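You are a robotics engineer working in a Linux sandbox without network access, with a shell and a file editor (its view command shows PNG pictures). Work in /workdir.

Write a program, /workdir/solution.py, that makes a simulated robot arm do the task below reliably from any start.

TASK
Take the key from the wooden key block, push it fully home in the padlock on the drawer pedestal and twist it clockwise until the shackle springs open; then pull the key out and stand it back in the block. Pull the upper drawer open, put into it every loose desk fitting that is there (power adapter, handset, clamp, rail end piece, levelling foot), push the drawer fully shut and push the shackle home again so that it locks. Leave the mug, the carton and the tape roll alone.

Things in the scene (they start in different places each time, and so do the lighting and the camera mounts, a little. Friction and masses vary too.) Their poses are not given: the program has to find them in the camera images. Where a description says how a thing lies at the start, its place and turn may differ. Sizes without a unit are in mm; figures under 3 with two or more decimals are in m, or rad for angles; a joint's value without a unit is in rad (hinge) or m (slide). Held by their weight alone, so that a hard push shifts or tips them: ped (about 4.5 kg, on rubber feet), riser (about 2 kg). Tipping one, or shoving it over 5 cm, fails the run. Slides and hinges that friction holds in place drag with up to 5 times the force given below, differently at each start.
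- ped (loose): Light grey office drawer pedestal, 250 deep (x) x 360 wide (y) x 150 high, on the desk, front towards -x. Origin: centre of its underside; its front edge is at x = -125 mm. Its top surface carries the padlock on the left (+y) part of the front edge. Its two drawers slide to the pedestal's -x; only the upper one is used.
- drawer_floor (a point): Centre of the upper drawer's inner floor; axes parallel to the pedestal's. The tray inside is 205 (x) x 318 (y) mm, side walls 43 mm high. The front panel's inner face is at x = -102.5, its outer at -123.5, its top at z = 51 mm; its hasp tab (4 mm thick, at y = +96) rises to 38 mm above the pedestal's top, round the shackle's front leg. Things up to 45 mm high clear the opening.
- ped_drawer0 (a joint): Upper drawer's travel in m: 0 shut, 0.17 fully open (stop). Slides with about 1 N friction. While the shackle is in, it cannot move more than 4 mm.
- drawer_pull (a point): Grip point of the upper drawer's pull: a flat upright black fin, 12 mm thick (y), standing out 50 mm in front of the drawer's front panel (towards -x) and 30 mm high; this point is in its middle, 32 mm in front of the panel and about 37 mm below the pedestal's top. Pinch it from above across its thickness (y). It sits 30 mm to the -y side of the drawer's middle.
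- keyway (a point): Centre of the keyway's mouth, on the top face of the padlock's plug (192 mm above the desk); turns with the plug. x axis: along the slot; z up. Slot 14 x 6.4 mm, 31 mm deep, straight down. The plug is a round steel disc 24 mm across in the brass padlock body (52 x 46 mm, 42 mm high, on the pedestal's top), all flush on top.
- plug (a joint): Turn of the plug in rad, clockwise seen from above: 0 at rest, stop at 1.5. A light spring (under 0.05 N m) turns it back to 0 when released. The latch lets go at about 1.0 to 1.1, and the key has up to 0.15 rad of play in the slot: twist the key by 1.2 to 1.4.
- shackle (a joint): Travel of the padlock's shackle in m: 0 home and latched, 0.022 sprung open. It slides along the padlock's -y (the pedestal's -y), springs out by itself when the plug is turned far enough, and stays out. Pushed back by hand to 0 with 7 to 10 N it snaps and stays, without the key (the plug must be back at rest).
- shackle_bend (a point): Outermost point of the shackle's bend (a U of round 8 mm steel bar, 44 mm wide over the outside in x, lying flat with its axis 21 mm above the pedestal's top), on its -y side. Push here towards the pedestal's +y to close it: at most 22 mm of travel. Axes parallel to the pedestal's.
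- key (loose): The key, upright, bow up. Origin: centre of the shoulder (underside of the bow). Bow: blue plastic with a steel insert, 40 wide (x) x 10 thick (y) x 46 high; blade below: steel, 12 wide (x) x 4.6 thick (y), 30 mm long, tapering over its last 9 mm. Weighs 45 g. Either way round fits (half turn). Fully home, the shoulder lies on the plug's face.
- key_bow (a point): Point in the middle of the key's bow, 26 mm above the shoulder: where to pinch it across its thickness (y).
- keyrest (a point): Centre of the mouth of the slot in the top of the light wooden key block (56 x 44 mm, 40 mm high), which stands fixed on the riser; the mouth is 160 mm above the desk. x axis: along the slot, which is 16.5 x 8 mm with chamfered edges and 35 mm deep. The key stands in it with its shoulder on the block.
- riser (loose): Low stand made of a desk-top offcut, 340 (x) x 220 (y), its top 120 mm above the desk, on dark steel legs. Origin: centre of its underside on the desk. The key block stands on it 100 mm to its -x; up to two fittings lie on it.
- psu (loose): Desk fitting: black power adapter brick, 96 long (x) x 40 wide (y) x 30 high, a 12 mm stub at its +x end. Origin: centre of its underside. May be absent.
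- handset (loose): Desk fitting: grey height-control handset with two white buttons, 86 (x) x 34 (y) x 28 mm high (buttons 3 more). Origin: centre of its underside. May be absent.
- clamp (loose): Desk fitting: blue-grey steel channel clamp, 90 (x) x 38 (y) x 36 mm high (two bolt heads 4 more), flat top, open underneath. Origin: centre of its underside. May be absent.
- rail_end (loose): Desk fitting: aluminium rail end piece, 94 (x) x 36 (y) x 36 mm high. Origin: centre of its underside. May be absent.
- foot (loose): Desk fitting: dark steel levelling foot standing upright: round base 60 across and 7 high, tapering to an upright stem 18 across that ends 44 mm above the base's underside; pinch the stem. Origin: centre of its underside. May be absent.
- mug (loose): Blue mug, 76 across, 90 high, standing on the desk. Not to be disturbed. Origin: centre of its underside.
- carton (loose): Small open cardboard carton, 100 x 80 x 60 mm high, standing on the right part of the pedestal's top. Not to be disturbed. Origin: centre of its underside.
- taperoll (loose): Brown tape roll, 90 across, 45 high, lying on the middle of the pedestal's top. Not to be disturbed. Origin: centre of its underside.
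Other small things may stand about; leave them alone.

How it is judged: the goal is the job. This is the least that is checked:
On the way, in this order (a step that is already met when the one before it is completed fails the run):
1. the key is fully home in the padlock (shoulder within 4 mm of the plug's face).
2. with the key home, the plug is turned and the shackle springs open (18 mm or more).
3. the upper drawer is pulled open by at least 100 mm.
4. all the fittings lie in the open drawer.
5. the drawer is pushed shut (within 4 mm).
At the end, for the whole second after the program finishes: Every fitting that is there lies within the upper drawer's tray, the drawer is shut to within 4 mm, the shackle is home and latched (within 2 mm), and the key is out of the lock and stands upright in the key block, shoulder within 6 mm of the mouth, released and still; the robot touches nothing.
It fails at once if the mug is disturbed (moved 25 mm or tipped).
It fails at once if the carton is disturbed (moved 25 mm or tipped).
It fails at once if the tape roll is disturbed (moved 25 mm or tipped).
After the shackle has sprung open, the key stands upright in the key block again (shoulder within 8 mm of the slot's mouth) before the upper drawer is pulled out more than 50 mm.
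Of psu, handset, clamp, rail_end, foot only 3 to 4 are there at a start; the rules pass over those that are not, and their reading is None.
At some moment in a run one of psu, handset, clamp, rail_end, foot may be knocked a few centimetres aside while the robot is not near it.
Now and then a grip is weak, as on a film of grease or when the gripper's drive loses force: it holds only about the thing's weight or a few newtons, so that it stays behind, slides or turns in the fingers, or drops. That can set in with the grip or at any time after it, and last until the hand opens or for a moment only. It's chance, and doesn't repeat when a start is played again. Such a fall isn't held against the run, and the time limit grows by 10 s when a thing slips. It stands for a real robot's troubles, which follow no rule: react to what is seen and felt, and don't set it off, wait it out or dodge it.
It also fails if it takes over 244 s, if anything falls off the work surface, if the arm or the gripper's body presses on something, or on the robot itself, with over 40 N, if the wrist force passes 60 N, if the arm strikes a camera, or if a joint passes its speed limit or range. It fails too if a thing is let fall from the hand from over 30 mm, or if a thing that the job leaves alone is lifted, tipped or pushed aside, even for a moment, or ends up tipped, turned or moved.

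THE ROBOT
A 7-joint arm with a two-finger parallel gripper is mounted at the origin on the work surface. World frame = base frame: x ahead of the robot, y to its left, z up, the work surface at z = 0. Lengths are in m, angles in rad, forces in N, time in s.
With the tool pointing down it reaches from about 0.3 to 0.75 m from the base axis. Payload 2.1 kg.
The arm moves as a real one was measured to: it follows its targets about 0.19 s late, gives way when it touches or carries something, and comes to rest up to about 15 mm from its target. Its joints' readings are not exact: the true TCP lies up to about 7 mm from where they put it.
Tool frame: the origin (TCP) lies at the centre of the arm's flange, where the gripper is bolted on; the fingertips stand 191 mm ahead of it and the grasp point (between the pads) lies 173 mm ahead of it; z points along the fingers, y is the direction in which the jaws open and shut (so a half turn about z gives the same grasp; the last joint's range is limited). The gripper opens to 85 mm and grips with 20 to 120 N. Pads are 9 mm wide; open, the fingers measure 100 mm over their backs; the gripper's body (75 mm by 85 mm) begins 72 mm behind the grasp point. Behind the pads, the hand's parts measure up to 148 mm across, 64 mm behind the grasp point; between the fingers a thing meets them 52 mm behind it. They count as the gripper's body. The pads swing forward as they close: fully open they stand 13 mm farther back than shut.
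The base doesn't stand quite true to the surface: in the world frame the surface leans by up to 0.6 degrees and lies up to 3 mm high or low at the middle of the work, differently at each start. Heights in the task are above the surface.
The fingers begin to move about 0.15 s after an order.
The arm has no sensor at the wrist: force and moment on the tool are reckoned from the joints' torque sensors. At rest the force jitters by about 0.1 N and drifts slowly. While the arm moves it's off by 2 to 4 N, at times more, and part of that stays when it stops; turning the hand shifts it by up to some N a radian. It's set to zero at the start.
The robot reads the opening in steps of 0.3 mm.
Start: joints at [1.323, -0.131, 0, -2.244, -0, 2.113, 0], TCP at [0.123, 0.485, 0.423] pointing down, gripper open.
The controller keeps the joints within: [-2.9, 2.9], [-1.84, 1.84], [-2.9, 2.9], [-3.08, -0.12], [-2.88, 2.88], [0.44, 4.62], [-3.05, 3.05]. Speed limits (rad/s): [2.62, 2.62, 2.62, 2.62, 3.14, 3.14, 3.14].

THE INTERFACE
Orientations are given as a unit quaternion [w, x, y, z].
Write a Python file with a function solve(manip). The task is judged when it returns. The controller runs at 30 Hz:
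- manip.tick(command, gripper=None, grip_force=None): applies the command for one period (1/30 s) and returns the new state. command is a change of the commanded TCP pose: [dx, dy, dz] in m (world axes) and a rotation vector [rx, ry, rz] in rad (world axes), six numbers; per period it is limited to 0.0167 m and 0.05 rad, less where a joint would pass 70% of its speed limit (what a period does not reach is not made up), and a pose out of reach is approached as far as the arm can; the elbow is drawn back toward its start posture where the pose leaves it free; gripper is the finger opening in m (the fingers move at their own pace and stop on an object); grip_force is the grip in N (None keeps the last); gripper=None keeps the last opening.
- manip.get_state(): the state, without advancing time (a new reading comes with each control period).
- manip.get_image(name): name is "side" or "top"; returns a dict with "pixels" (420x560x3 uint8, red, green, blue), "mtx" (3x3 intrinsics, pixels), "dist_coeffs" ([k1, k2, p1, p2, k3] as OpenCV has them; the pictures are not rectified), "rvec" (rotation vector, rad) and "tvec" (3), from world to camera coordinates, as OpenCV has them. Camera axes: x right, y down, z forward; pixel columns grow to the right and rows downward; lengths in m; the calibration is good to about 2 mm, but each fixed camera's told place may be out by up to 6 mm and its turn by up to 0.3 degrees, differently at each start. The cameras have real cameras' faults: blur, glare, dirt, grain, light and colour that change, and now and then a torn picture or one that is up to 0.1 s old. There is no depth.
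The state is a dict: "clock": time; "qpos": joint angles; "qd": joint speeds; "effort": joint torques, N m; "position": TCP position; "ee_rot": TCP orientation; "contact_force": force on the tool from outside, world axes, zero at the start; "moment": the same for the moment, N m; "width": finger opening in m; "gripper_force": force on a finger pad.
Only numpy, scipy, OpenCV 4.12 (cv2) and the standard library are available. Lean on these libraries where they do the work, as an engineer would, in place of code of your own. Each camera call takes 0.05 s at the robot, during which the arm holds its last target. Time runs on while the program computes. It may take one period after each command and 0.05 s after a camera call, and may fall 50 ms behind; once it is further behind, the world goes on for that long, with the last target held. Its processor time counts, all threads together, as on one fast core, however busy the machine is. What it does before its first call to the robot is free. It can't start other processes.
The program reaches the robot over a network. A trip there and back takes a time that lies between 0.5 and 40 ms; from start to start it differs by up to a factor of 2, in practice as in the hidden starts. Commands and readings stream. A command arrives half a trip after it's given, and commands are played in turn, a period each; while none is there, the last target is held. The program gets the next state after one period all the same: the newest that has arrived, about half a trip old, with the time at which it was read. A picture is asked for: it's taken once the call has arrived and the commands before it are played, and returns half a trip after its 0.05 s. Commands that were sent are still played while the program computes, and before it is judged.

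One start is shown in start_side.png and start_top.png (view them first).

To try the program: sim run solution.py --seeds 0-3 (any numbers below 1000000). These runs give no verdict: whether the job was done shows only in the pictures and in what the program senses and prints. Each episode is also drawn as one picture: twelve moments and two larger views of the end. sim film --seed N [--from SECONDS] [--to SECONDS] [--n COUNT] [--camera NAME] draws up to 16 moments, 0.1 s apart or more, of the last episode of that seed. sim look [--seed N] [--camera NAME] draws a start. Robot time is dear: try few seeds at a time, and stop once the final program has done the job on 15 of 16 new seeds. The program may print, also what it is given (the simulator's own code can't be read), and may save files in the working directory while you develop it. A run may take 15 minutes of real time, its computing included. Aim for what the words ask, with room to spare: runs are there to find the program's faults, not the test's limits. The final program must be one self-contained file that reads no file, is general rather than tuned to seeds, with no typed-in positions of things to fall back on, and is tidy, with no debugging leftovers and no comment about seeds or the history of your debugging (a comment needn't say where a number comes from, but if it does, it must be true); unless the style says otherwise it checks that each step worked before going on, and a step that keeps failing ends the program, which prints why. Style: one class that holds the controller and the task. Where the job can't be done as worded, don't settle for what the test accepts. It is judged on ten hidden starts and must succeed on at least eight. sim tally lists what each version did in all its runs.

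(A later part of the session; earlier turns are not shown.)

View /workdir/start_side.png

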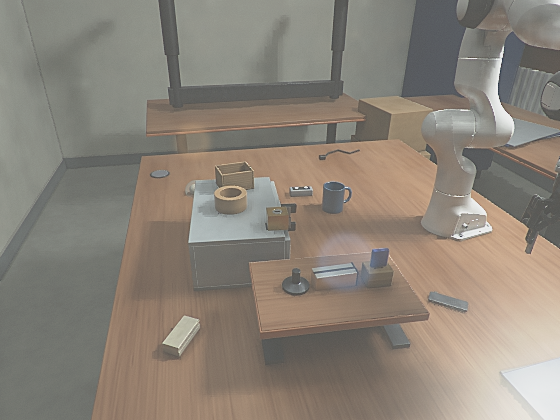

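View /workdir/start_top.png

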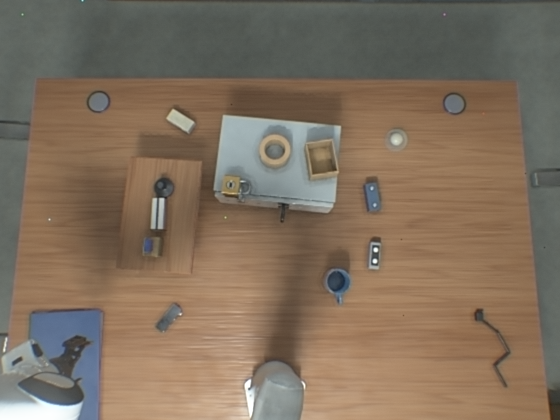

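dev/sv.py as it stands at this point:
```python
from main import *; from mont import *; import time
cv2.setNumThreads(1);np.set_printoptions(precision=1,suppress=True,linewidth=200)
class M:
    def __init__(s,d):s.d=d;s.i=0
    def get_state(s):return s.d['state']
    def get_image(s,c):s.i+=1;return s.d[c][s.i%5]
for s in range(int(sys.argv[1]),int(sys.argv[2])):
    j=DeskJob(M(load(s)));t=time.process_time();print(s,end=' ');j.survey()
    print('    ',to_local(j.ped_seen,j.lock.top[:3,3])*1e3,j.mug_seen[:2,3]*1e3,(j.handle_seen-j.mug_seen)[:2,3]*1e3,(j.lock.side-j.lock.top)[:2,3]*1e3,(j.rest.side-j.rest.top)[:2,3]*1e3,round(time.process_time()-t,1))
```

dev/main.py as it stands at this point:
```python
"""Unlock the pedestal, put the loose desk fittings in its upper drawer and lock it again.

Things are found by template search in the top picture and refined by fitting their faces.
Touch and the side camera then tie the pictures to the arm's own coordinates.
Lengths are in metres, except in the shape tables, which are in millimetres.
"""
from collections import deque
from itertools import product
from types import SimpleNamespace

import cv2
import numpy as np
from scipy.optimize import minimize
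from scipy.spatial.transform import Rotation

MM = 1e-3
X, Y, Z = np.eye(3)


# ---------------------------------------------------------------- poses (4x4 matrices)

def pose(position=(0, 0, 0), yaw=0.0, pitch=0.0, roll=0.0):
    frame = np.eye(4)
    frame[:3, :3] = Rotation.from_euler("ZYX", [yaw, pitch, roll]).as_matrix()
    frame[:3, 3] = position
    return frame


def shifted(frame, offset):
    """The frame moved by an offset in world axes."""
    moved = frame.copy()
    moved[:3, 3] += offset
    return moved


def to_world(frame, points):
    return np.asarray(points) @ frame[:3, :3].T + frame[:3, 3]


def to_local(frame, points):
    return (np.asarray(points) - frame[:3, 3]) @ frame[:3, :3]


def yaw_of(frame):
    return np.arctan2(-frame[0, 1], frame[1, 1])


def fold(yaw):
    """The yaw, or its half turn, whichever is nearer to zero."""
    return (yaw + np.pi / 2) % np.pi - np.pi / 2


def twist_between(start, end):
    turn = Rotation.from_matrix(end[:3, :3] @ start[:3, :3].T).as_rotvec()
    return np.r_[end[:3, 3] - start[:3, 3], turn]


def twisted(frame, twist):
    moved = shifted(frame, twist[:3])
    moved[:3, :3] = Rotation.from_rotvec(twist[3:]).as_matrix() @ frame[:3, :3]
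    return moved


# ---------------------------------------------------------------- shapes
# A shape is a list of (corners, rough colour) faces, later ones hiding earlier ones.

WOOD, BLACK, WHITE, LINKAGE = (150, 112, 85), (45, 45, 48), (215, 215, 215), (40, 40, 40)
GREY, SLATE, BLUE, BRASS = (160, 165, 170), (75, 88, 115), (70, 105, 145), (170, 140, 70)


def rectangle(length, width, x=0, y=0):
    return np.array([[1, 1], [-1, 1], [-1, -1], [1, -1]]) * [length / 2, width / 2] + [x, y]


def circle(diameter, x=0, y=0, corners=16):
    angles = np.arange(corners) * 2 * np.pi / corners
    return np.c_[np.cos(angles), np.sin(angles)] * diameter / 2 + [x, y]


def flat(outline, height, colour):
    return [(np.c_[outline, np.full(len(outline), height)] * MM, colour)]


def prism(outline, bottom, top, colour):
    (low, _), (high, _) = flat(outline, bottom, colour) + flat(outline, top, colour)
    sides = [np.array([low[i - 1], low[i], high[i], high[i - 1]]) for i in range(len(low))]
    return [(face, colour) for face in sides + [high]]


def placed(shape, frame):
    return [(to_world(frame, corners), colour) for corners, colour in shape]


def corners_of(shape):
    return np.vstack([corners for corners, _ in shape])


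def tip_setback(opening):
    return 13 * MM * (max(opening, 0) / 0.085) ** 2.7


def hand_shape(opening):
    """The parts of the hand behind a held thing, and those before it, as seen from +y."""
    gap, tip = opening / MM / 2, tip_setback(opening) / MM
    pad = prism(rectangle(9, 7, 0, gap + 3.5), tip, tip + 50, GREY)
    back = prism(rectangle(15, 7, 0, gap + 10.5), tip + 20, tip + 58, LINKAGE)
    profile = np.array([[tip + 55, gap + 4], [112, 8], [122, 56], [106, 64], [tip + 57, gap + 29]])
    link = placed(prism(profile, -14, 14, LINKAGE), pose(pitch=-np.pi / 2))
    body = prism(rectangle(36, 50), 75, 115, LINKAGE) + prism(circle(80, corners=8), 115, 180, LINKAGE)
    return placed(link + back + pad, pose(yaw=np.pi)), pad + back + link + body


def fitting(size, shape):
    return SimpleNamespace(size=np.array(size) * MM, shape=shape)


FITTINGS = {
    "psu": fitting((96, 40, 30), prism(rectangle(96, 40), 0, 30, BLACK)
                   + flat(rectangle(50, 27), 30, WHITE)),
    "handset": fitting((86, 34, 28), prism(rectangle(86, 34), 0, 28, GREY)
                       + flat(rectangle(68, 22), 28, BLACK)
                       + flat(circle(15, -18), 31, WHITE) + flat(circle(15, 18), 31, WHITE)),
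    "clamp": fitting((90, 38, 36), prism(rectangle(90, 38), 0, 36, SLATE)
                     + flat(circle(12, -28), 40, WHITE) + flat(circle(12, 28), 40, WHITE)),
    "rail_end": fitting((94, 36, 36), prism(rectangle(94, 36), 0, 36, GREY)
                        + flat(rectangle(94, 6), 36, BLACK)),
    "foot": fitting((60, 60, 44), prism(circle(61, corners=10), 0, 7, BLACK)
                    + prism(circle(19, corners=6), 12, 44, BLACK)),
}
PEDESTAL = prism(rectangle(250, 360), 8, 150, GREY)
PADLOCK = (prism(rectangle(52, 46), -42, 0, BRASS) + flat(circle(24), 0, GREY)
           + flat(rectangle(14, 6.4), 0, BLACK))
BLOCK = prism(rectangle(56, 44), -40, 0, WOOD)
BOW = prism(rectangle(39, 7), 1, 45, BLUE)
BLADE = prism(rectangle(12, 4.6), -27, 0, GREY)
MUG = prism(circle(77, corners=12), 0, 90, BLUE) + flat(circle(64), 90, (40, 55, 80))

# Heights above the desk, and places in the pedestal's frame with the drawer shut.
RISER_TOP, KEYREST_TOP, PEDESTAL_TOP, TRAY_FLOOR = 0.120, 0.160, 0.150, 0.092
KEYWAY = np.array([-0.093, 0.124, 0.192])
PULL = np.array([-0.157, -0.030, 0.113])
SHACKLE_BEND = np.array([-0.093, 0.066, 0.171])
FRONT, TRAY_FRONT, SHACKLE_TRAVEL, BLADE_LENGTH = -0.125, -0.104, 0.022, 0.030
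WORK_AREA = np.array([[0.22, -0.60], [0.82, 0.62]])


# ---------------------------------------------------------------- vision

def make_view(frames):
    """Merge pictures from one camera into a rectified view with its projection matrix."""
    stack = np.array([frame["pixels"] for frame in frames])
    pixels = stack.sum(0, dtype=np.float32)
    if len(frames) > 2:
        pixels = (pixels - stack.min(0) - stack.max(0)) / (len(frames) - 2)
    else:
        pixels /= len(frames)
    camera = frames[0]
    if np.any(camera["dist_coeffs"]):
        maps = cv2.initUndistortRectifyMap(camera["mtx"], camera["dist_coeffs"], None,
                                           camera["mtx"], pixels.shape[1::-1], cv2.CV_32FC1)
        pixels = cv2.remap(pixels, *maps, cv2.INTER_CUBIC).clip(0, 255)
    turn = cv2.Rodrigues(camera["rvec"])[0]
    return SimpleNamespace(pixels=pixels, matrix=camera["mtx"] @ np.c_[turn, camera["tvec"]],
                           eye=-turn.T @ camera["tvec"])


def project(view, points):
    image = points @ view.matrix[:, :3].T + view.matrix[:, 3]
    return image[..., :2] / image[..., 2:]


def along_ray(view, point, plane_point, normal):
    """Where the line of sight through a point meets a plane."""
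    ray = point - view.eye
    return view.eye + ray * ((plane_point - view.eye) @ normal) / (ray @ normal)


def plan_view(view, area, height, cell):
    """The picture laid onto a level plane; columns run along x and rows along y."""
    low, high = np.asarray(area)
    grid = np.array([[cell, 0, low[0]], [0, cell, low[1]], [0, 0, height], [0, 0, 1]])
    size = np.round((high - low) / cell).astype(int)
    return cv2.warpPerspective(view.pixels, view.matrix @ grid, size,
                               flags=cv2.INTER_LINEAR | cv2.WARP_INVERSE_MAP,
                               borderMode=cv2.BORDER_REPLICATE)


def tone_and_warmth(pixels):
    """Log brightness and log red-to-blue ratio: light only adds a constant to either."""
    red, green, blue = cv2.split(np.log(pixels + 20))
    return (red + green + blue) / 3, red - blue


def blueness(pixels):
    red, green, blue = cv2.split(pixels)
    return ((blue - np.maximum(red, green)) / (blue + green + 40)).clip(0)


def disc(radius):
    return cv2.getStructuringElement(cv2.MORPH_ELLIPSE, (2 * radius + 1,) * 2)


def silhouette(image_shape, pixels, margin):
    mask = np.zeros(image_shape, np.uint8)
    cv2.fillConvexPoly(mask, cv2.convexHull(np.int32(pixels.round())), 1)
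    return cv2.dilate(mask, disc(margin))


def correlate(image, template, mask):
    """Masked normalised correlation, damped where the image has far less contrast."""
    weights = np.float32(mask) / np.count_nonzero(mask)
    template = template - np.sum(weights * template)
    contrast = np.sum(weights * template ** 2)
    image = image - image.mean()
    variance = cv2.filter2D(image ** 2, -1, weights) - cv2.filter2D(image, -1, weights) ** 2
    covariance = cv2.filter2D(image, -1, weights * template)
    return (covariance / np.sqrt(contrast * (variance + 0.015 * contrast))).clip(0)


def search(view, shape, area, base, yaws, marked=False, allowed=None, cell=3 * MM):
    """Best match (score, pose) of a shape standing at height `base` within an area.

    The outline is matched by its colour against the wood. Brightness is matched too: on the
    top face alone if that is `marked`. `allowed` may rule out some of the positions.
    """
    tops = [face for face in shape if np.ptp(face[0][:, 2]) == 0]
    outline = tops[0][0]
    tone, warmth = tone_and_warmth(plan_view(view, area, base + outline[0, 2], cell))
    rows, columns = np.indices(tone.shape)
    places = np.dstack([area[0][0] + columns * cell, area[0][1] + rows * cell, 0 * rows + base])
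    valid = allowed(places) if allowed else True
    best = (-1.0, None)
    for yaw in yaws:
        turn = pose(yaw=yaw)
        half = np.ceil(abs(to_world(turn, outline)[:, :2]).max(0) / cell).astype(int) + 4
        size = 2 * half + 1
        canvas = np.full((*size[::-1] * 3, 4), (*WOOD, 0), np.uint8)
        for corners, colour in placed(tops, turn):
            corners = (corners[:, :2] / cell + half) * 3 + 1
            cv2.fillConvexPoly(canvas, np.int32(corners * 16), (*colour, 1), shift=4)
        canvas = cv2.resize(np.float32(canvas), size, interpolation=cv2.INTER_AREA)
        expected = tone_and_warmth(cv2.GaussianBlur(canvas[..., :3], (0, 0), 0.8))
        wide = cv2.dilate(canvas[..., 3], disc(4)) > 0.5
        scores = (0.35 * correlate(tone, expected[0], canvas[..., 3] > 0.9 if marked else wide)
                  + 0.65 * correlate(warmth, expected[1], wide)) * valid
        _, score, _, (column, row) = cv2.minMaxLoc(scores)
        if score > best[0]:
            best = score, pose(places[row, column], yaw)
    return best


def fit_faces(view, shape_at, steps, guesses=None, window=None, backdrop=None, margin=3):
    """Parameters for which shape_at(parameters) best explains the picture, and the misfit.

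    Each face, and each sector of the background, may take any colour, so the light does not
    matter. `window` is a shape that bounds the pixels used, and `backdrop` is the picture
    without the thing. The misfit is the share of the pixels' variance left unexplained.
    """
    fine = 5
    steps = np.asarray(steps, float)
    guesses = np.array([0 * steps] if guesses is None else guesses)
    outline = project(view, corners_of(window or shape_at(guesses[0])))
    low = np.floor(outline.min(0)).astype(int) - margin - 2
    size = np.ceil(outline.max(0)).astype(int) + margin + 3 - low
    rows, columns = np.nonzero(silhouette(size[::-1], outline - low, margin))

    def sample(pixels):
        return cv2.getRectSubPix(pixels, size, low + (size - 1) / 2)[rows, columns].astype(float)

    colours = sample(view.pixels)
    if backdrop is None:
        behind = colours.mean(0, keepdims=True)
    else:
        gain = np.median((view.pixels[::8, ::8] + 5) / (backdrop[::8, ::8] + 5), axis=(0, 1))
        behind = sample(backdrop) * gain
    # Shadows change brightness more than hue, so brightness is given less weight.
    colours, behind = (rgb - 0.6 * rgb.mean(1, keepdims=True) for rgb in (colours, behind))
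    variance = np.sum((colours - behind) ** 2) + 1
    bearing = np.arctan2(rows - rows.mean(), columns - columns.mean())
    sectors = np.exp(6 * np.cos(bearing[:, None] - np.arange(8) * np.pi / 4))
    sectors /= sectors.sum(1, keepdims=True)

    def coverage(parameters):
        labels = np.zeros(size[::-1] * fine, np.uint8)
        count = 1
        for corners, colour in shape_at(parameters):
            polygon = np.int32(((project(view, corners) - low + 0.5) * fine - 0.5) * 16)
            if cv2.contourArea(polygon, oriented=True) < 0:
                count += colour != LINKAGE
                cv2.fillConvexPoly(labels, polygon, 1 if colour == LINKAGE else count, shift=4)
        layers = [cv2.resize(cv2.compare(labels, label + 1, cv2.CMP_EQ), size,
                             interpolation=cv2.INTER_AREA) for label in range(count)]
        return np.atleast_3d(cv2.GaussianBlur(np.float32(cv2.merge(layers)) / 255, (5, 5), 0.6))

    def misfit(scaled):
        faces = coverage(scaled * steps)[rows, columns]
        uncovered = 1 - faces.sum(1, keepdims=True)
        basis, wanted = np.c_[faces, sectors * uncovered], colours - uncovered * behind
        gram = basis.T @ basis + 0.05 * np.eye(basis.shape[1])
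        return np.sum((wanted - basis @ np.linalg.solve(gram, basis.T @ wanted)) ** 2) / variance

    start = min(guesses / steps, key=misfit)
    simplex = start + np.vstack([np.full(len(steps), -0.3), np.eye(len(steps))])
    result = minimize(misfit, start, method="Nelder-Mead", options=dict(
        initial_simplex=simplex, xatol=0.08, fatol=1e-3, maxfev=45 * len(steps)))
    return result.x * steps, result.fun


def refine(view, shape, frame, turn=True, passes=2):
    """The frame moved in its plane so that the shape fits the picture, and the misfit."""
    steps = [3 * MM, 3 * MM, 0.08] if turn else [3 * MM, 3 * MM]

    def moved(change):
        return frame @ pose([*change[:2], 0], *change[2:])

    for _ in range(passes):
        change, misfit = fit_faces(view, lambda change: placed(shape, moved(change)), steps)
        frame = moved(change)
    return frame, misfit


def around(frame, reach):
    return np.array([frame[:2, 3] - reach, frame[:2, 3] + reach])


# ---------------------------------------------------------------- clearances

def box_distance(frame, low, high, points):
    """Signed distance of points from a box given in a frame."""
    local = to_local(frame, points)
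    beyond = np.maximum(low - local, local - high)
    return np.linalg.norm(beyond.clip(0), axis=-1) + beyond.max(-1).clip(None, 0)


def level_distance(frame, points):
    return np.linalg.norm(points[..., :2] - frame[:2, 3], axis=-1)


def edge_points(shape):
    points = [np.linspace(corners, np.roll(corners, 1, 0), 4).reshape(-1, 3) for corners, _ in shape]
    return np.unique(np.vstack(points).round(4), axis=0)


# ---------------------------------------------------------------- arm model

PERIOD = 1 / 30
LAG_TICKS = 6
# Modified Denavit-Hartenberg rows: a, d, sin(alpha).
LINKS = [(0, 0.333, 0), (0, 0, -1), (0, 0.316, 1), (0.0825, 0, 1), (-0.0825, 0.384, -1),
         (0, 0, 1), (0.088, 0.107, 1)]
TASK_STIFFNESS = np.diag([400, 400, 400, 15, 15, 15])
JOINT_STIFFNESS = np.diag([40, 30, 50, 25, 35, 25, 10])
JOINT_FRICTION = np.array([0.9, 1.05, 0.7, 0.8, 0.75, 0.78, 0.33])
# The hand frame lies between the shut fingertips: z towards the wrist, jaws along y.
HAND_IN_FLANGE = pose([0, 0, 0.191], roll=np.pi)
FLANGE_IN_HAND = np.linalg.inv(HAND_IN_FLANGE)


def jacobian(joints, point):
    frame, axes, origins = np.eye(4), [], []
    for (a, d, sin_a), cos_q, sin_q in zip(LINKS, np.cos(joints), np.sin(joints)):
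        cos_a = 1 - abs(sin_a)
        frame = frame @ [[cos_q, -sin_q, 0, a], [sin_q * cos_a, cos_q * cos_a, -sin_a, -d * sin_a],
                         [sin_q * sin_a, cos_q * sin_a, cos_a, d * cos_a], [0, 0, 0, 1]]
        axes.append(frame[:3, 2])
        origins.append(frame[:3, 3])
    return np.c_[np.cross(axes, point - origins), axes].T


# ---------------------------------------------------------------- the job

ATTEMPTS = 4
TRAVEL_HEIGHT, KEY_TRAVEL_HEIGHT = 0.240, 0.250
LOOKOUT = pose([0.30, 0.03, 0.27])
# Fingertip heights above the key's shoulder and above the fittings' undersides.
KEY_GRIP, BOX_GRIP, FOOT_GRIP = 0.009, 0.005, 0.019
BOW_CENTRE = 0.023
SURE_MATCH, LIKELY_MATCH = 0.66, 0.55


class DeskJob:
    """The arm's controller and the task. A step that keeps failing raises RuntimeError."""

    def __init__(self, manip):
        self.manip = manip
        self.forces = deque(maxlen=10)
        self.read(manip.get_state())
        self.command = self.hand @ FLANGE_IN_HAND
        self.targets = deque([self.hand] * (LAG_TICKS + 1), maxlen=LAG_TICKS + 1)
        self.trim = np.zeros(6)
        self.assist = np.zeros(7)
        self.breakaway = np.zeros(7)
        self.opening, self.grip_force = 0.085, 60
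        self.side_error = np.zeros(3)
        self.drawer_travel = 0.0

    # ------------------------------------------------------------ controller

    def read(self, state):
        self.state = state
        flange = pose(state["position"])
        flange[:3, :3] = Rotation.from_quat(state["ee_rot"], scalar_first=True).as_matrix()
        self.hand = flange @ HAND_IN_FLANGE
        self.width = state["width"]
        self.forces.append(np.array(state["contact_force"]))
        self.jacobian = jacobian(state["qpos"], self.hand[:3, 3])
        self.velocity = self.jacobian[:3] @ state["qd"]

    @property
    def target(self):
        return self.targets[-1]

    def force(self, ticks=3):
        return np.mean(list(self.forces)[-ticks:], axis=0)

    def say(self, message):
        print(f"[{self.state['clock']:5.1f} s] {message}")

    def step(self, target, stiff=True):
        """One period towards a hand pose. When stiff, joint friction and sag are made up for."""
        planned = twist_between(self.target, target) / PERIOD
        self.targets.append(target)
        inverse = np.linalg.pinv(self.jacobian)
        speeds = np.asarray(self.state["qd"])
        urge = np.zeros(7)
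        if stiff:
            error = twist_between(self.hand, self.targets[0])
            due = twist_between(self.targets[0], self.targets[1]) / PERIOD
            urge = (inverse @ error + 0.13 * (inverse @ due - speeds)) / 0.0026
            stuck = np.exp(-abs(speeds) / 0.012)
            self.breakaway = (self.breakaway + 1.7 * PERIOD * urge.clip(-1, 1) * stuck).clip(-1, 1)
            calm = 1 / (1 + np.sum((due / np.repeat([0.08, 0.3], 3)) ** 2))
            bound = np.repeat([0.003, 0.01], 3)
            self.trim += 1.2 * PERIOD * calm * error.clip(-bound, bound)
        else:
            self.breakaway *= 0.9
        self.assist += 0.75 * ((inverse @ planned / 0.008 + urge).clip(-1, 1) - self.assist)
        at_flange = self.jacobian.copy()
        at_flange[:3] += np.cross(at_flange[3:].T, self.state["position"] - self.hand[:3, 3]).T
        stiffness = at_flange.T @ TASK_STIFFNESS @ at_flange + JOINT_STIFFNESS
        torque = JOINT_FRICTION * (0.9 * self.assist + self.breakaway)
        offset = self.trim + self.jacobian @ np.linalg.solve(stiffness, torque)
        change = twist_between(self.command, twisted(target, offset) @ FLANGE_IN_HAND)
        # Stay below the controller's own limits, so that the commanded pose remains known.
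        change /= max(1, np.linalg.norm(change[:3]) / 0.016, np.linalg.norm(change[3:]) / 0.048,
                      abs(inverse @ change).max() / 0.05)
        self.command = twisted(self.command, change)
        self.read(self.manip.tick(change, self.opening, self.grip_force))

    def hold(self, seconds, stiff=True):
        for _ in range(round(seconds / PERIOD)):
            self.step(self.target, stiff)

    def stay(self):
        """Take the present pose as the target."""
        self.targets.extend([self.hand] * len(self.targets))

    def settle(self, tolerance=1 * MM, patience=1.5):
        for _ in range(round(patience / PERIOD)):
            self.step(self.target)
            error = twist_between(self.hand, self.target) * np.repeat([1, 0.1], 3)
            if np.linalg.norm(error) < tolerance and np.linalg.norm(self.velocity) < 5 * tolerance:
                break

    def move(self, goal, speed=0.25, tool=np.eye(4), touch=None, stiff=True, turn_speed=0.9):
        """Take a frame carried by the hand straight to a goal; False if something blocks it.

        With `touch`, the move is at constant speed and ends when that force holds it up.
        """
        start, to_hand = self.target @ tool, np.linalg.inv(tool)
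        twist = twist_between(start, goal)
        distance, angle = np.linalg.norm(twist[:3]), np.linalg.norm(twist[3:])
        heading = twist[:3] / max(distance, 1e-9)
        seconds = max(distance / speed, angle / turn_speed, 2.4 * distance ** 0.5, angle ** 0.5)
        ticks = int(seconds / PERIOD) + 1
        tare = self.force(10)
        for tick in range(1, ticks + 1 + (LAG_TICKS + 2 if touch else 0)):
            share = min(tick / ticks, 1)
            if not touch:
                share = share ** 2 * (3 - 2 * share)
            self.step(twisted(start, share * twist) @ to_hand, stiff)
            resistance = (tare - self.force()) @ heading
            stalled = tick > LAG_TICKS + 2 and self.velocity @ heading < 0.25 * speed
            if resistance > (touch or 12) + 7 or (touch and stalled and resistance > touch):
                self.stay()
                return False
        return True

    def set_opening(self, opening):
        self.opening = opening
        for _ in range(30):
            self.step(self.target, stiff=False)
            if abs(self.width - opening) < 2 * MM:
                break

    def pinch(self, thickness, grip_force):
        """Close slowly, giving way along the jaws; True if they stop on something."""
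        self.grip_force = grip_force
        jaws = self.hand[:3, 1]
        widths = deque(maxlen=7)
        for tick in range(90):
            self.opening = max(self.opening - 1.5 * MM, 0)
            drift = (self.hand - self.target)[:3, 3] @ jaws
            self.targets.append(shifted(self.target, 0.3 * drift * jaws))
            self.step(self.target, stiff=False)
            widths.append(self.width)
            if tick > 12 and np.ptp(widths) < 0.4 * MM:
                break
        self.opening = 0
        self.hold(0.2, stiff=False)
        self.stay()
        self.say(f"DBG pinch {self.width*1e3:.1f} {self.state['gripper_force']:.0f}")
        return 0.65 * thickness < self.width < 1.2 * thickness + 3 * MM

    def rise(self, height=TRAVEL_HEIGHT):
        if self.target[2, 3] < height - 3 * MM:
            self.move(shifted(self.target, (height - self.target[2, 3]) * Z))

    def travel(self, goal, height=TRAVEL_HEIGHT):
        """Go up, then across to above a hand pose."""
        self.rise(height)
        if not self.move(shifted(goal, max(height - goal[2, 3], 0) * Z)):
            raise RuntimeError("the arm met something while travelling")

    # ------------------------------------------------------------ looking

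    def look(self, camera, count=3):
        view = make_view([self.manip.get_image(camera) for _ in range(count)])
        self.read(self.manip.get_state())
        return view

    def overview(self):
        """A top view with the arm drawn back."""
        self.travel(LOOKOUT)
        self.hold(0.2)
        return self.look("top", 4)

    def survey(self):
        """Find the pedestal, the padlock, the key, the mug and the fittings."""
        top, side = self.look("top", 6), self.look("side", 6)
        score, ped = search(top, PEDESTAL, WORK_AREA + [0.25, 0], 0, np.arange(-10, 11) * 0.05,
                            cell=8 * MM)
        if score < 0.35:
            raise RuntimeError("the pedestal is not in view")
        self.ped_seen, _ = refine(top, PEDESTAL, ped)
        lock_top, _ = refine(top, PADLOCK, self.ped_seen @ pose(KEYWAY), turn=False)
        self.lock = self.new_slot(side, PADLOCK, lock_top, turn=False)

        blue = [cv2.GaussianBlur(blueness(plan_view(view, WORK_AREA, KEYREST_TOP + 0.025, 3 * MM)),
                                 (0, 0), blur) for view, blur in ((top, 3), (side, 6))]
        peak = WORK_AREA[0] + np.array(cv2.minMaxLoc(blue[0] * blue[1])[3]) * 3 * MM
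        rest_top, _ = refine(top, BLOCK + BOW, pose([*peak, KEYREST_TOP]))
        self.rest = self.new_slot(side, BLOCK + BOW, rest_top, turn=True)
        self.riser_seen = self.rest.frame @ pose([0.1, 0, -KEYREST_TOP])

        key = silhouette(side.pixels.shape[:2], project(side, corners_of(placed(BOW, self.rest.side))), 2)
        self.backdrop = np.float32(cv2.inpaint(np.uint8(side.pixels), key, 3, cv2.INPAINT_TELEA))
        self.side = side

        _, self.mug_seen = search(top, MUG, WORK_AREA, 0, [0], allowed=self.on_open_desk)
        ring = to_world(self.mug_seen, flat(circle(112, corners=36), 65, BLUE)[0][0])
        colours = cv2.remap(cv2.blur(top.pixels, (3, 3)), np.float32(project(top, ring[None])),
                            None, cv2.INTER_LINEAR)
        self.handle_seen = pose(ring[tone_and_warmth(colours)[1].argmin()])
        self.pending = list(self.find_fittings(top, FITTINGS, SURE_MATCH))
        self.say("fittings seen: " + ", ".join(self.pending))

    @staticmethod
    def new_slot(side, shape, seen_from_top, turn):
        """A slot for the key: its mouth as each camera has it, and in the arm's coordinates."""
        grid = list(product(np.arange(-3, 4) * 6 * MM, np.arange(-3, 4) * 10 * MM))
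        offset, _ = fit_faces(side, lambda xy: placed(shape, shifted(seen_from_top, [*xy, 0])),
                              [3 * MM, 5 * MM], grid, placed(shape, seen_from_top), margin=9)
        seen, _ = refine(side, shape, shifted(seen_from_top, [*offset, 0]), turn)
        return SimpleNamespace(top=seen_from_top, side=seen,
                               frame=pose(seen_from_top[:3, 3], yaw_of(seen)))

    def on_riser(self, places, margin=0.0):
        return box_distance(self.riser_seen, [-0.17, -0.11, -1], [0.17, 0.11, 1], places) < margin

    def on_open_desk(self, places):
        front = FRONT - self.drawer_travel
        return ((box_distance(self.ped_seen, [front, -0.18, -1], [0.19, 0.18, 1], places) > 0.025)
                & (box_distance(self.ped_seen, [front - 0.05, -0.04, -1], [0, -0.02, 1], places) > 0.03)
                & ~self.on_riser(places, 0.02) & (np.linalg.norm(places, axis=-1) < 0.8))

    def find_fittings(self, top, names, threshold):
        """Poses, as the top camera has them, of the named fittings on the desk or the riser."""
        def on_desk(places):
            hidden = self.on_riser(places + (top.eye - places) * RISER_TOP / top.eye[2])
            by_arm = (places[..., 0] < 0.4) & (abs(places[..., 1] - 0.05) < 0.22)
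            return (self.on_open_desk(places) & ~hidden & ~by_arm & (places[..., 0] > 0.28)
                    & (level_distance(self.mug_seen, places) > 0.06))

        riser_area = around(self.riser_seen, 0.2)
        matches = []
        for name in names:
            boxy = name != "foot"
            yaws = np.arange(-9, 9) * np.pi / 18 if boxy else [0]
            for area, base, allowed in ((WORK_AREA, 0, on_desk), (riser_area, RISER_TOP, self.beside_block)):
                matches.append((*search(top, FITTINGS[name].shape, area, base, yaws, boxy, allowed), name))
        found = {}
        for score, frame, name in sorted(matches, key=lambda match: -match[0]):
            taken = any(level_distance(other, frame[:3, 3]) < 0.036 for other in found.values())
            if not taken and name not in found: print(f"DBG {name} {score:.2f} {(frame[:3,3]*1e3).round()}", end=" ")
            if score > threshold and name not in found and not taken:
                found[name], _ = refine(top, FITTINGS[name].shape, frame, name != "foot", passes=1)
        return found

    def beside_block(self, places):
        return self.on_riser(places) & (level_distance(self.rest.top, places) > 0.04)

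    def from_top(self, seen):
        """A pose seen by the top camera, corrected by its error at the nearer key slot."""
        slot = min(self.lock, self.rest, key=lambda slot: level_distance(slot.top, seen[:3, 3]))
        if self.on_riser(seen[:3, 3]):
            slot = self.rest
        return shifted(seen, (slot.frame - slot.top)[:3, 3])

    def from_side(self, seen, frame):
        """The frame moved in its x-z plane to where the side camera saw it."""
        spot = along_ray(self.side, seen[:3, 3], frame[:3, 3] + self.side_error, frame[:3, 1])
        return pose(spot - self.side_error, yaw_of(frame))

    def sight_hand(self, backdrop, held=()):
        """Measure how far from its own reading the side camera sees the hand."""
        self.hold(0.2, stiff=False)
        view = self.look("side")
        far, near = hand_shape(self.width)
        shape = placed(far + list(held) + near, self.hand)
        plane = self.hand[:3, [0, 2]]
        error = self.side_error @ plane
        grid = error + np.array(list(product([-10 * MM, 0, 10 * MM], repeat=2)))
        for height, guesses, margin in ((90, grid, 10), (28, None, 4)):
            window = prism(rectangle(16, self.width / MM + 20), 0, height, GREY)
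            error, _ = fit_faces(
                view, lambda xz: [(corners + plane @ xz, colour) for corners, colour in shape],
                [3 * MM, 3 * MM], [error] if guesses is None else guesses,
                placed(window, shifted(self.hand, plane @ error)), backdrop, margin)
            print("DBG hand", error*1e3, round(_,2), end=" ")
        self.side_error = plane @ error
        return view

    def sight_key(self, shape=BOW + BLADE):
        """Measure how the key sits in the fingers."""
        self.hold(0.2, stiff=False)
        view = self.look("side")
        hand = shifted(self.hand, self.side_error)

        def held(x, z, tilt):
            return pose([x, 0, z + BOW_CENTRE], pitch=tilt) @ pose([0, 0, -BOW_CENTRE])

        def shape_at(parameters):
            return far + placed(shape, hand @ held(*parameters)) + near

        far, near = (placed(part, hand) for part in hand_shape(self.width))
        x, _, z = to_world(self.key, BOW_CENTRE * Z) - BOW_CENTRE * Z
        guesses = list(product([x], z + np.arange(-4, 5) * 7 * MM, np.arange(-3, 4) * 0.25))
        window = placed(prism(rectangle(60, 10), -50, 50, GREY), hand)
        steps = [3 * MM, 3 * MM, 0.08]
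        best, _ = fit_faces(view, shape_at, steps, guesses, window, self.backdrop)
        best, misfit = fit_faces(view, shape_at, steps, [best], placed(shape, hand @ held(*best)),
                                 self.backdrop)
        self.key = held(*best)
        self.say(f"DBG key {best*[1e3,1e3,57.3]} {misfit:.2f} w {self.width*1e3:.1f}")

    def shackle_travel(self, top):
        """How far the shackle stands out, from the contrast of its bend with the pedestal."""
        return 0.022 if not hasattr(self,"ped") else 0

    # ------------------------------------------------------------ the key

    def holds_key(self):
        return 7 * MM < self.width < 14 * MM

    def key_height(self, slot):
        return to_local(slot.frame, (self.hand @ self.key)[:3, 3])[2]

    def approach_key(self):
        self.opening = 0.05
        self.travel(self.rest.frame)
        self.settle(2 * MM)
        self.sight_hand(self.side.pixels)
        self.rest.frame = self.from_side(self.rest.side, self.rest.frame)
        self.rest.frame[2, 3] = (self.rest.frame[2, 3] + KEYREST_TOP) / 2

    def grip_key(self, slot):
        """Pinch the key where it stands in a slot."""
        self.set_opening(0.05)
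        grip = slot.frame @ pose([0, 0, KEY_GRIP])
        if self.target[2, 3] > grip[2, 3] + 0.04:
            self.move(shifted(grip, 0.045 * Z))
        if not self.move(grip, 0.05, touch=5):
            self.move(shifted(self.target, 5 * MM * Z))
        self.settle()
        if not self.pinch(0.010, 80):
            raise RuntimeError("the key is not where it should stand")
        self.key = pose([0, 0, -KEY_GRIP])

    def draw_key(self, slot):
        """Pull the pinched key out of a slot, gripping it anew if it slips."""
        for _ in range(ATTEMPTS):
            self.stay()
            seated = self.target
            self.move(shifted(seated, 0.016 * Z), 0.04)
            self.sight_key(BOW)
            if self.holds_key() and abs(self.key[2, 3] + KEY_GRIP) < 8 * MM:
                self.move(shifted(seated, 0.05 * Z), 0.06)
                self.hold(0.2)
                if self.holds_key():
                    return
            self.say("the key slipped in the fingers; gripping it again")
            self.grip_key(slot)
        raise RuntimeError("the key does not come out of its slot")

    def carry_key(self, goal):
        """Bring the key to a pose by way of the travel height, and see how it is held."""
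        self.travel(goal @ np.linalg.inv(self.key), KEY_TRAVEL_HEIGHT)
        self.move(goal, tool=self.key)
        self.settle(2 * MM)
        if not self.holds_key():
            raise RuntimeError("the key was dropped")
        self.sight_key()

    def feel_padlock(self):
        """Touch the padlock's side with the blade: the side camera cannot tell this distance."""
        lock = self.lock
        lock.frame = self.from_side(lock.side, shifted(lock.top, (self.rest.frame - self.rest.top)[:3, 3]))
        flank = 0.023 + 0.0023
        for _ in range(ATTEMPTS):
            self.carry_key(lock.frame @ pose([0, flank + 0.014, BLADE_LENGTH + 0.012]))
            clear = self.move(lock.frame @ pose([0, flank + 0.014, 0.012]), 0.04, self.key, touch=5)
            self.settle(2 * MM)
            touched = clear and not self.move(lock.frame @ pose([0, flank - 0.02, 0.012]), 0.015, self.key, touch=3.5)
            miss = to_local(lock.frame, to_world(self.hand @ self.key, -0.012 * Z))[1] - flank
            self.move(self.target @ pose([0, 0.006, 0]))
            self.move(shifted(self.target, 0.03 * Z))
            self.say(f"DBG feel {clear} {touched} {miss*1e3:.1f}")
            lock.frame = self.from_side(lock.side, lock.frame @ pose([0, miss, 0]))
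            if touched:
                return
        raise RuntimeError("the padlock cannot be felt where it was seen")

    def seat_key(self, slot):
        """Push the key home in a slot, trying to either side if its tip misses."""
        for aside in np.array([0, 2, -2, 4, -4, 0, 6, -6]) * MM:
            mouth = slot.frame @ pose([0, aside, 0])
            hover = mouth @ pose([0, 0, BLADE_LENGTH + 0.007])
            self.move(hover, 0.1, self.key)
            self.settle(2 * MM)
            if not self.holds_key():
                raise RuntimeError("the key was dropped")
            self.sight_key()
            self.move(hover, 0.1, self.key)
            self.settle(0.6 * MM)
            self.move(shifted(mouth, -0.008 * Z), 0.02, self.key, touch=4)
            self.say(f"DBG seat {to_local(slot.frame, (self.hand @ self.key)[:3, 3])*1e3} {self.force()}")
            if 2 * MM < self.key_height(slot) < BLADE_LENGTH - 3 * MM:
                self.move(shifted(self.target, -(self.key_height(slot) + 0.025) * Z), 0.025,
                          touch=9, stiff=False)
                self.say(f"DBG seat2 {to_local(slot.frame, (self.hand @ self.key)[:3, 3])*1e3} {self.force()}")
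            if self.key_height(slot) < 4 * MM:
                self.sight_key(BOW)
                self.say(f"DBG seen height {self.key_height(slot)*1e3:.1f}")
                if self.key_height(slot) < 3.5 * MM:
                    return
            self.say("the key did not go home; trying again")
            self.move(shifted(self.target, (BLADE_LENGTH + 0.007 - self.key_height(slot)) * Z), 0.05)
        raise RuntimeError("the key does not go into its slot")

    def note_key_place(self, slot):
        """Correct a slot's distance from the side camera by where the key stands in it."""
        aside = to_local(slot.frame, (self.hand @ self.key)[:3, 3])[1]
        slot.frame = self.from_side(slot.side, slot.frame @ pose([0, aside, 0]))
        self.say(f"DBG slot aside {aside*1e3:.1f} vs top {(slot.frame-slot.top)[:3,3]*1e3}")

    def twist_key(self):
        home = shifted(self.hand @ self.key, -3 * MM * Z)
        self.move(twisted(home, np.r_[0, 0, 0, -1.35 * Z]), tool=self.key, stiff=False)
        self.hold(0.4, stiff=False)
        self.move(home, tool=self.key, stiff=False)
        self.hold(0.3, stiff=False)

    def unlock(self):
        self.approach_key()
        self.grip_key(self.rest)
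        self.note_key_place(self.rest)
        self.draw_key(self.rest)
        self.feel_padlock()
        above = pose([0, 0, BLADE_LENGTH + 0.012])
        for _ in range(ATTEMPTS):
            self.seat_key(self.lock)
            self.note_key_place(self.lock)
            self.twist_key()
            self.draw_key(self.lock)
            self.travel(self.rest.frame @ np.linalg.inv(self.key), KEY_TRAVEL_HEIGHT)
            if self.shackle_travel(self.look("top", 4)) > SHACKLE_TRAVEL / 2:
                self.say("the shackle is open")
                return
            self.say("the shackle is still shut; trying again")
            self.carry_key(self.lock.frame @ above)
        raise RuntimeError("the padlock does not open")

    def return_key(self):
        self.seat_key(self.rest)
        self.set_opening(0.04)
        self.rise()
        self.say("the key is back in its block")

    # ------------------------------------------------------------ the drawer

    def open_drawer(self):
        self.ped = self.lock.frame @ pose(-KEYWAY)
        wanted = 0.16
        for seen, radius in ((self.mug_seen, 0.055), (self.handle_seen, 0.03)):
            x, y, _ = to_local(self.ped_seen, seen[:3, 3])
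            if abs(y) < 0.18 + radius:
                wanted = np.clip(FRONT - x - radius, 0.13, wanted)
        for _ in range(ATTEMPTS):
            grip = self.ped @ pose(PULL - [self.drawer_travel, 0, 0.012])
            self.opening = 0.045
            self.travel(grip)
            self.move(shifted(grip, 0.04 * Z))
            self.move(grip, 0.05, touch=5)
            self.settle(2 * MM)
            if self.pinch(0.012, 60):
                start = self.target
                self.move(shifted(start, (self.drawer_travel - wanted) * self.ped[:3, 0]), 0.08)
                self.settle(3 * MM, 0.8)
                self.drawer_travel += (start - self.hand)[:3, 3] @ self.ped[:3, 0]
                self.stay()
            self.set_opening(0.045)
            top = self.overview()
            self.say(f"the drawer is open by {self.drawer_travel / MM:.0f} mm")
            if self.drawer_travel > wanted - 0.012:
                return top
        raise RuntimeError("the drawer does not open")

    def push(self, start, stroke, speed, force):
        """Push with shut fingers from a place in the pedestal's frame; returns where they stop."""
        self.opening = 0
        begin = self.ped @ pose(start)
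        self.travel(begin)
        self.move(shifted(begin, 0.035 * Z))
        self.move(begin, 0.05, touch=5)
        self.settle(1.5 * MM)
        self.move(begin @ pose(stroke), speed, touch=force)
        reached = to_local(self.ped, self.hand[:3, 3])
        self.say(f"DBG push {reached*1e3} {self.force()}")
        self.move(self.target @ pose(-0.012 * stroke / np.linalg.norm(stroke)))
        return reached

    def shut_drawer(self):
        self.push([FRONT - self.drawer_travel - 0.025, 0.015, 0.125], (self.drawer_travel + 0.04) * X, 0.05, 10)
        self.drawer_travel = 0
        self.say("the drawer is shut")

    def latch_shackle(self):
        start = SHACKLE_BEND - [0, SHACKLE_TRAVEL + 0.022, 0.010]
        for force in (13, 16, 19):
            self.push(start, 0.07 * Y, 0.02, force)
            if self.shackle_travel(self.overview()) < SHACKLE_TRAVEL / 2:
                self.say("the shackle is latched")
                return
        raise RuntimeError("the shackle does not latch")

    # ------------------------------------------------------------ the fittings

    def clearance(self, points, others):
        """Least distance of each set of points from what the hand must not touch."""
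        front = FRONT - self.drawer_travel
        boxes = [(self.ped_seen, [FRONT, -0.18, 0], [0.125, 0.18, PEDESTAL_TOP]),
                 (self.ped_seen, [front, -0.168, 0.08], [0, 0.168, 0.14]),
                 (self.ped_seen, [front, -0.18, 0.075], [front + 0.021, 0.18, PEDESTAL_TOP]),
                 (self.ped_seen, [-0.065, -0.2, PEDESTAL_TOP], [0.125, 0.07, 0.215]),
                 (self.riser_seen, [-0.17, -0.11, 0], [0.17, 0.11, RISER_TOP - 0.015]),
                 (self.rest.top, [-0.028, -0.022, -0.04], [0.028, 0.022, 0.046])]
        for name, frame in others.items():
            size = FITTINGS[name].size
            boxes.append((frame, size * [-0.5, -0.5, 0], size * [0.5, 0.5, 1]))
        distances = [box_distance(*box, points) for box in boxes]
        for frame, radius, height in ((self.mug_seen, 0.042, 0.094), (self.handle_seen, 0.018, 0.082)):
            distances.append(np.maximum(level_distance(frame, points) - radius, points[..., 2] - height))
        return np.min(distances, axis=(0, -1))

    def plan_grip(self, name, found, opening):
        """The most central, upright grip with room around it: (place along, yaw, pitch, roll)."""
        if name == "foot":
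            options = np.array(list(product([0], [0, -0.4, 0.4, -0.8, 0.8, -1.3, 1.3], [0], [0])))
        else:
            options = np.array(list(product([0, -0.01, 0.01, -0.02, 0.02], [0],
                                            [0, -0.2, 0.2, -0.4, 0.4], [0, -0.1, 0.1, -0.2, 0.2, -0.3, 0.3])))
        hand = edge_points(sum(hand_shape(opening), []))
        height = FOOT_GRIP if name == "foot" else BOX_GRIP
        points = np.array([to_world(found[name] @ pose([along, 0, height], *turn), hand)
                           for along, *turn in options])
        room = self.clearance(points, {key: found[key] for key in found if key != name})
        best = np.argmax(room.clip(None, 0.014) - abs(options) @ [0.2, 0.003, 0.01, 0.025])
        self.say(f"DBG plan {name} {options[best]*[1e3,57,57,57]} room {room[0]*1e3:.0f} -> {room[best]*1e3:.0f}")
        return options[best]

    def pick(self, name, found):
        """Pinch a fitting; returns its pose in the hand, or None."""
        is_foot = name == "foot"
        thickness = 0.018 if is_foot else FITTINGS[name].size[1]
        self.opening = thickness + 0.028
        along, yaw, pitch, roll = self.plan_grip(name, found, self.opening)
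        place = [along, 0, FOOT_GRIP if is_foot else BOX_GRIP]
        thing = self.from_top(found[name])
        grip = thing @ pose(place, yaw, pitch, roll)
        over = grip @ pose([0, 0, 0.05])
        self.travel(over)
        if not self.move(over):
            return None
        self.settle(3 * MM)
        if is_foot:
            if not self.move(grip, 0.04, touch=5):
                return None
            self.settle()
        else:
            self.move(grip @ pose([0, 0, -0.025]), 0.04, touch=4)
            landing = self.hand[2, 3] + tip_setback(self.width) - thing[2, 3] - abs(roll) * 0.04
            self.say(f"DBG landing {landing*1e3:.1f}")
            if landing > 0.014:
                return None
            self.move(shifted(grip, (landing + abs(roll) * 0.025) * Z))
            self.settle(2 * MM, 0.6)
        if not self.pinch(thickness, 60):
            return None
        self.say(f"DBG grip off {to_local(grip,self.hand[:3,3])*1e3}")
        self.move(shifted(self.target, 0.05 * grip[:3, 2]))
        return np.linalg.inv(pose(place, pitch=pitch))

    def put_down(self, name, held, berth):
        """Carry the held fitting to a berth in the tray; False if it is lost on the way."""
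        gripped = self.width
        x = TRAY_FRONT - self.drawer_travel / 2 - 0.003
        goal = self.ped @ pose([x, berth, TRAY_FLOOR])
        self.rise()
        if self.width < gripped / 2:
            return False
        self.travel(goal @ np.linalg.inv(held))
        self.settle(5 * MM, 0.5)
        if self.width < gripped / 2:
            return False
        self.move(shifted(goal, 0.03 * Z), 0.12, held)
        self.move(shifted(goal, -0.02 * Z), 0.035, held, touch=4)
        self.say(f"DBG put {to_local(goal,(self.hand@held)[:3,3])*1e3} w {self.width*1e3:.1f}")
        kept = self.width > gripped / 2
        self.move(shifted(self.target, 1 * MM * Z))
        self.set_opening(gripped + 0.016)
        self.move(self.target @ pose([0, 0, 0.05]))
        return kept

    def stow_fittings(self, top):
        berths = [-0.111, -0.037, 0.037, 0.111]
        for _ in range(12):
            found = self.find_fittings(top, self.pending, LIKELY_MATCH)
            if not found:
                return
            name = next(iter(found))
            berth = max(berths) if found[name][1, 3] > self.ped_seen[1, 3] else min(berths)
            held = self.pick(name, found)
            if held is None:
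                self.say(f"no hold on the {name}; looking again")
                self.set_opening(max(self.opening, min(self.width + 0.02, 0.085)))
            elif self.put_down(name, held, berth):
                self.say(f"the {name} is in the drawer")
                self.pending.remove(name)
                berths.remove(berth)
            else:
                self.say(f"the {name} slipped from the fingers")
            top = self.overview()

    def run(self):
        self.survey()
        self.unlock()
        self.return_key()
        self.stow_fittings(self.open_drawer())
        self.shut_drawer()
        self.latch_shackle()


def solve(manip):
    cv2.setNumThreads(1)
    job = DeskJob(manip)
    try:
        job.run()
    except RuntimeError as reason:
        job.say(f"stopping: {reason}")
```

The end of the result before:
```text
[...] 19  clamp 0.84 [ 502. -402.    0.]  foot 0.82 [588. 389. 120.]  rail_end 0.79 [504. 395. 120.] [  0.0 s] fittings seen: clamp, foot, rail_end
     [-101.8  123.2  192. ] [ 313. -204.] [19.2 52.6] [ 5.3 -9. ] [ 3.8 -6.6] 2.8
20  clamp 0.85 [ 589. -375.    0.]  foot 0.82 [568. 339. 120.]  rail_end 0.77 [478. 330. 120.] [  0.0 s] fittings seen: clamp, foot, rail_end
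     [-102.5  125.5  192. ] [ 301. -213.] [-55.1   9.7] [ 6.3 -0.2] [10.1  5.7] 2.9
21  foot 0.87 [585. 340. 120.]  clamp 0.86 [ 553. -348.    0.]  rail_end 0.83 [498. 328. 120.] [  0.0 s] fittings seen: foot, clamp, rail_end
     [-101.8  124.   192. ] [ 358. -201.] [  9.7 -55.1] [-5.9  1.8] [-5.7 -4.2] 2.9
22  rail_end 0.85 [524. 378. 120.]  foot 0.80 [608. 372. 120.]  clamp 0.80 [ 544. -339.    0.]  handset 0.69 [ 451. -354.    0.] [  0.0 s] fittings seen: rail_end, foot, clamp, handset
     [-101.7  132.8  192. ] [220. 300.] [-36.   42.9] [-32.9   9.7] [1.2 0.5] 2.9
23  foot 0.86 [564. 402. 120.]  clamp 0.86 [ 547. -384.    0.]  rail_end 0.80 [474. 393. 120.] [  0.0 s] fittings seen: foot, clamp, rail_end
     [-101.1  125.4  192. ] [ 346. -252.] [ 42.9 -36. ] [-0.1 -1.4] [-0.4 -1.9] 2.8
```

```bash
cd /workdir; cat > dev/ed.py <<'E'
class Ed:
    def __init__(s): s.s=open('/workdir/dev/main.py').read()
    def r(s,a,b):
        assert s.s.count(a)==1,(s.s.count(a),a); s.s=s.s.replace(a,b)
    def between(s,a,b,new):
        i=s.s.index(a);j=s.s.index(b,i);s.s=s.s[:i]+new+s.s[j:]
    def save(s): open('/workdir/dev/main.py','w').write(s.s)
E
cd dev; python3 - <<'E'
from ed import *; e=Ed()
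e.between("        score, ped = search(top, PEDESTAL","        if score < 0.35",'''        score, ped = search(top, PEDESTAL, WORK_AREA + [0.2, 0], 0, np.arange(-10, 11) * 0.05,
                            allowed=in_reach, cell=8 * MM)
''')
e.r("        lock_top, _ = refine(top, PADLOCK, self.ped_seen @ pose(KEYWAY), turn=False)\n","        lock_top = locate(top, PADLOCK, ped @ pose(KEYWAY), [4 * MM, 4 * MM], turn=False)\n        self.ped_seen = lock_top @ pose(-KEYWAY)\n")
e.r("self.ped_seen, _ = refine","ped, _ = refine")
e.between("        grid = list(product(np.arange(-3, 4) * 6","        return SimpleNamespace(top","        seen = locate(side, shape, seen_from_top, [6 * MM, 9 * MM], turn)\n")
e.r("def around(",'''def locate(view, shape, frame, spacing, turn):
    """Like refine, for a frame that may be out by three times `spacing` in x and y."""
    grid = np.array(list(product(range(-3, 4), repeat=2))) * spacing
    offset, _ = fit_faces(view, lambda xy: placed(shape, shifted(frame, [*xy, 0])),
                          np.array(spacing) / 2, grid, placed(shape, frame), margin=7)
    return refine(view, shape, shifted(frame, [*offset, 0]), turn)[0]


def in_reach(places):
    return np.linalg.norm(places[..., :2], axis=-1) < 0.82


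def around(''')
e.r("(np.linalg.norm(places, axis=-1) < 0.8))","in_reach(places))")
e.r("0.015 * contrast","0.04 * contrast")
e.r('''        _, self.mug_seen = search(top, MUG, WORK_AREA, 0, [0], allowed=self.on_open_desk)
''','''        warmth = cv2.blur(tone_and_warmth(plan_view(side, WORK_AREA, 0.07, 3 * MM))[1], (9, 9))
        _, self.mug_seen = search(top, MUG, WORK_AREA, 0, [0], allowed=lambda places: (
            self.on_open_desk(places) & (warmth < np.median(warmth) / 2)))
''')
e.save()
E
cd ..; OMP_NUM_THREADS=1 python3 dev/sv.py 0 24 | sed 's/DBG//g; s/.  0.0 s. fittings seen.*//'
```

```text
0  rail_end 0.87 [478. 351. 120.]  psu 0.82 [ 535. -330.    0.]  handset 0.81 [ 433. -327.    0.] 
     [-93. 124. 192.] [ 313. -210.] [ 9.7 55.1] [-5.3 -0.6] [-6.2 -7.2] 2.6
1  rail_end 0.72 [506. 371. 120.]  handset 0.71 [ 496. -315.    0.]  psu 0.69 [ 586. -297.    0.]  foot 0.63 [590. 377. 120.] 
     [-93. 124. 192.] [ 313. -243.] [ 48.5 -28. ] [ 6.3 -3.9] [  9.3 -10.6] 2.5
2  foot 0.86 [600. 343. 120.]  clamp 0.86 [ 388. -312.    0.]  handset 0.84 [ 616. -366.    0.] 
     [-93. 124. 192.] [ 358. -201.] [ 0. 56.] [4.5 9.8] [5.  4.6] 2.5
3  clamp 0.80 [ 466. -348.    0.]  foot 0.76 [563. 426. 120.]  psu 0.75 [ 571. -339.    0.]  rail_end 0.75 [479. 423. 120.] 
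     [-93. 124. 192.] [ 310. -189.] [-52.6  19.2] [0.3 2.5] [2.2 9. ] 2.4
4  psu 0.87 [ 601. -354.    0.]  foot 0.86 [628. 321. 120.]  clamp 0.84 [ 466. -390.    0.] 
     [-93. 124. 192.] [ 319. -174.] [-56.   0.] [9.1 3.2] [5.8 0.1] 2.5
5  foot 0.85 [596. 339. 120.]  clamp 0.78 [ 502. -318.    0.]  psu 0.72 [ 589. -357.    0.] 
     [-93. 124. 192.] [ 361. -264.] [-55.1  -9.7] [3.4 1.6] [-0.2 -6.5] 2.5
6  clamp 0.85 [ 508. -339.    0.]  handset 0.79 [ 592. -285.    0.]  rail_end 0.76 [460. 425. 120.]  foot 0.74 [544. 440. 120.] 
     [-93. 124. 192.] [ 364. -180.] [ 9.7 55.1] [ 1.1 -0.9] [0.  0.3] 2.6
7  clamp 0.84 [ 469. -369.    0.]  rail_end 0.80 [562. 345. 120.]  handset 0.68 [ 562. -360.    0.] 
     [-93. 124. 192.] [ 316. -228.] [19.2 52.6] [ 5.  -2.4] [ 2.1 -4.7] 2.5
8  psu 0.85 [ 517. -408.    0.]  rail_end 0.82 [459. 370. 120.]  foot 0.77 [543. 373. 120.] 
     [-93. 124. 192.] [ 310. -219.] [36.  42.9] [-1.9 -5.5] [-4.1 -6. ] 2.4
9  rail_end 0.88 [487. 430. 120.]  clamp 0.80 [ 385. -381.    0.]  handset 0.74 [ 487. -378.    0.] 
     [-93. 124. 192.] [ 325. -204.] [ 48.5 -28. ] [ 3.4 20. ] [3.1 9.5] 2.3
10  handset 0.84 [ 565. -303.    0.]  rail_end 0.82 [510. 354. 120.]  foot 0.76 [591. 363. 120.] 
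     [-93. 124. 192.] [ 337. -234.] [56.  0.] [2.  7.7] [-2.4  0.7] 2.3
11  handset 0.77 [ 403. -420.    0.]  rail_end 0.76 [442. 419. 120.]  foot 0.71 [529. 437. 120.] 
     [-93. 124. 192.] [ 328. -270.] [55.1 -9.7] [14.8 -0.5] [16.   2.6] 2.5
12  rail_end 0.85 [457. 355. 120.]  clamp 0.85 [ 583. -303.    0.]  handset 0.77 [ 466. -357.    0.]  foot 0.75 [547. 385. 120.] 
     [-93. 124. 192.] [ 340. -267.] [  0. -56.] [ 2.6 -5.8] [ 3.1 -4.6] 2.4
13  rail_end 0.84 [509. 409. 120.]  psu 0.81 [ 487. -294.    0.]  handset 0.75 [ 583. -303.    0.]  foot 0.74 [596. 385. 120.] 
     [-93. 124. 192.] [ 355. -270.] [42.9 36. ] [-4.2 -6.1] [ -9.6 -15.2] 2.4
14  psu 0.88 [ 634. -306.    0.]  clamp 0.82 [ 466. -354.    0.]  foot 0.82 [523. 408. 120.] 
     [-93. 124. 192.] [ 376. -171.] [ 28.  -48.5] [ 7.9 -5.6] [12.1 -1.5] 2.3
15  clamp 0.86 [ 559. -315.    0.]  rail_end 0.80 [515. 375. 120.]  psu 0.77 [ 475. -351.    0.]  foot 0.70 [608. 369. 120.] 
     [-93. 124. 192.] [ 352. -216.] [55.1 -9.7] [-0.   6.3] [-1.1  2. ] 2.4
16  clamp 0.83 [ 493. -402.    0.]  foot 0.78 [577. 377. 120.]  handset 0.73 [ 589. -393.    0.]  psu 0.42 [547. 368. 120.] 
     [-93. 124. 192.] [ 337. -276.] [-36.  -42.9] [ 6.9 -7.5] [ 6.7 -3. ] 2.3
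17  rail_end 0.88 [501. 345. 120.]  foot 0.86 [588. 321. 120.]  clamp 0.78 [ 481. -384.    0.]  handset 0.68 [ 382. -363.    0.] 
     [-93. 124. 192.] [ 358. -210.] [-9.7 55.1] [  5.6 -17.5] [  2.3 -16.3] 2.4
18  handset 0.85 [ 574. -330.    0.]  foot 0.77 [576. 396. 120.]  rail_end 0.76 [495. 378. 120.] 
     [-93. 124. 192.] [ 358. -252.] [ 28.  -48.5] [1.7 5.6] [2.5 5.4] 2.4
19  clamp 0.83 [ 502. -402.    0.]  foot 0.80 [588. 391. 120.]  rail_end 0.79 [504. 394. 120.] 
     [-93. 124. 192.] [ 313. -204.] [19.2 52.6] [ 5.4 -9. ] [ 3.7 -6.6] 2.3
20  clamp 0.83 [ 589. -375.    0.]  foot 0.80 [568. 337. 120.]  rail_end 0.75 [475. 328. 120.] 
     [-93. 124. 192.] [ 301. -213.] [-55.1   9.7] [ 6.2 -0.5] [10.2  5.8] 2.5
21  foot 0.85 [585. 340. 120.]  clamp 0.84 [ 553. -348.    0.]  rail_end 0.81 [498. 328. 120.] 
     [-93. 124. 192.] [ 358. -201.] [  9.7 -55.1] [-5.7  1.6] [-5.7 -4.2] 2.4
22  rail_end 0.84 [524. 378. 120.]  foot 0.79 [608. 375. 120.]  clamp 0.78 [ 544. -339.    0.]  handset 0.68 [ 451. -354.    0.] 
     [-93. 124. 192.] [262. 180.] [-36.   42.9] [1.3 4.3] [1.6 0.8] 2.5
23  foot 0.84 [564. 402. 120.]  clamp 0.84 [ 547. -384.    0.]  rail_end 0.78 [474. 393. 120.] 
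     [-93. 124. 192.] [ 346. -252.] [ 42.9 -36. ] [ 0.  -1.4] [-0.4 -1.7] 2.5
```

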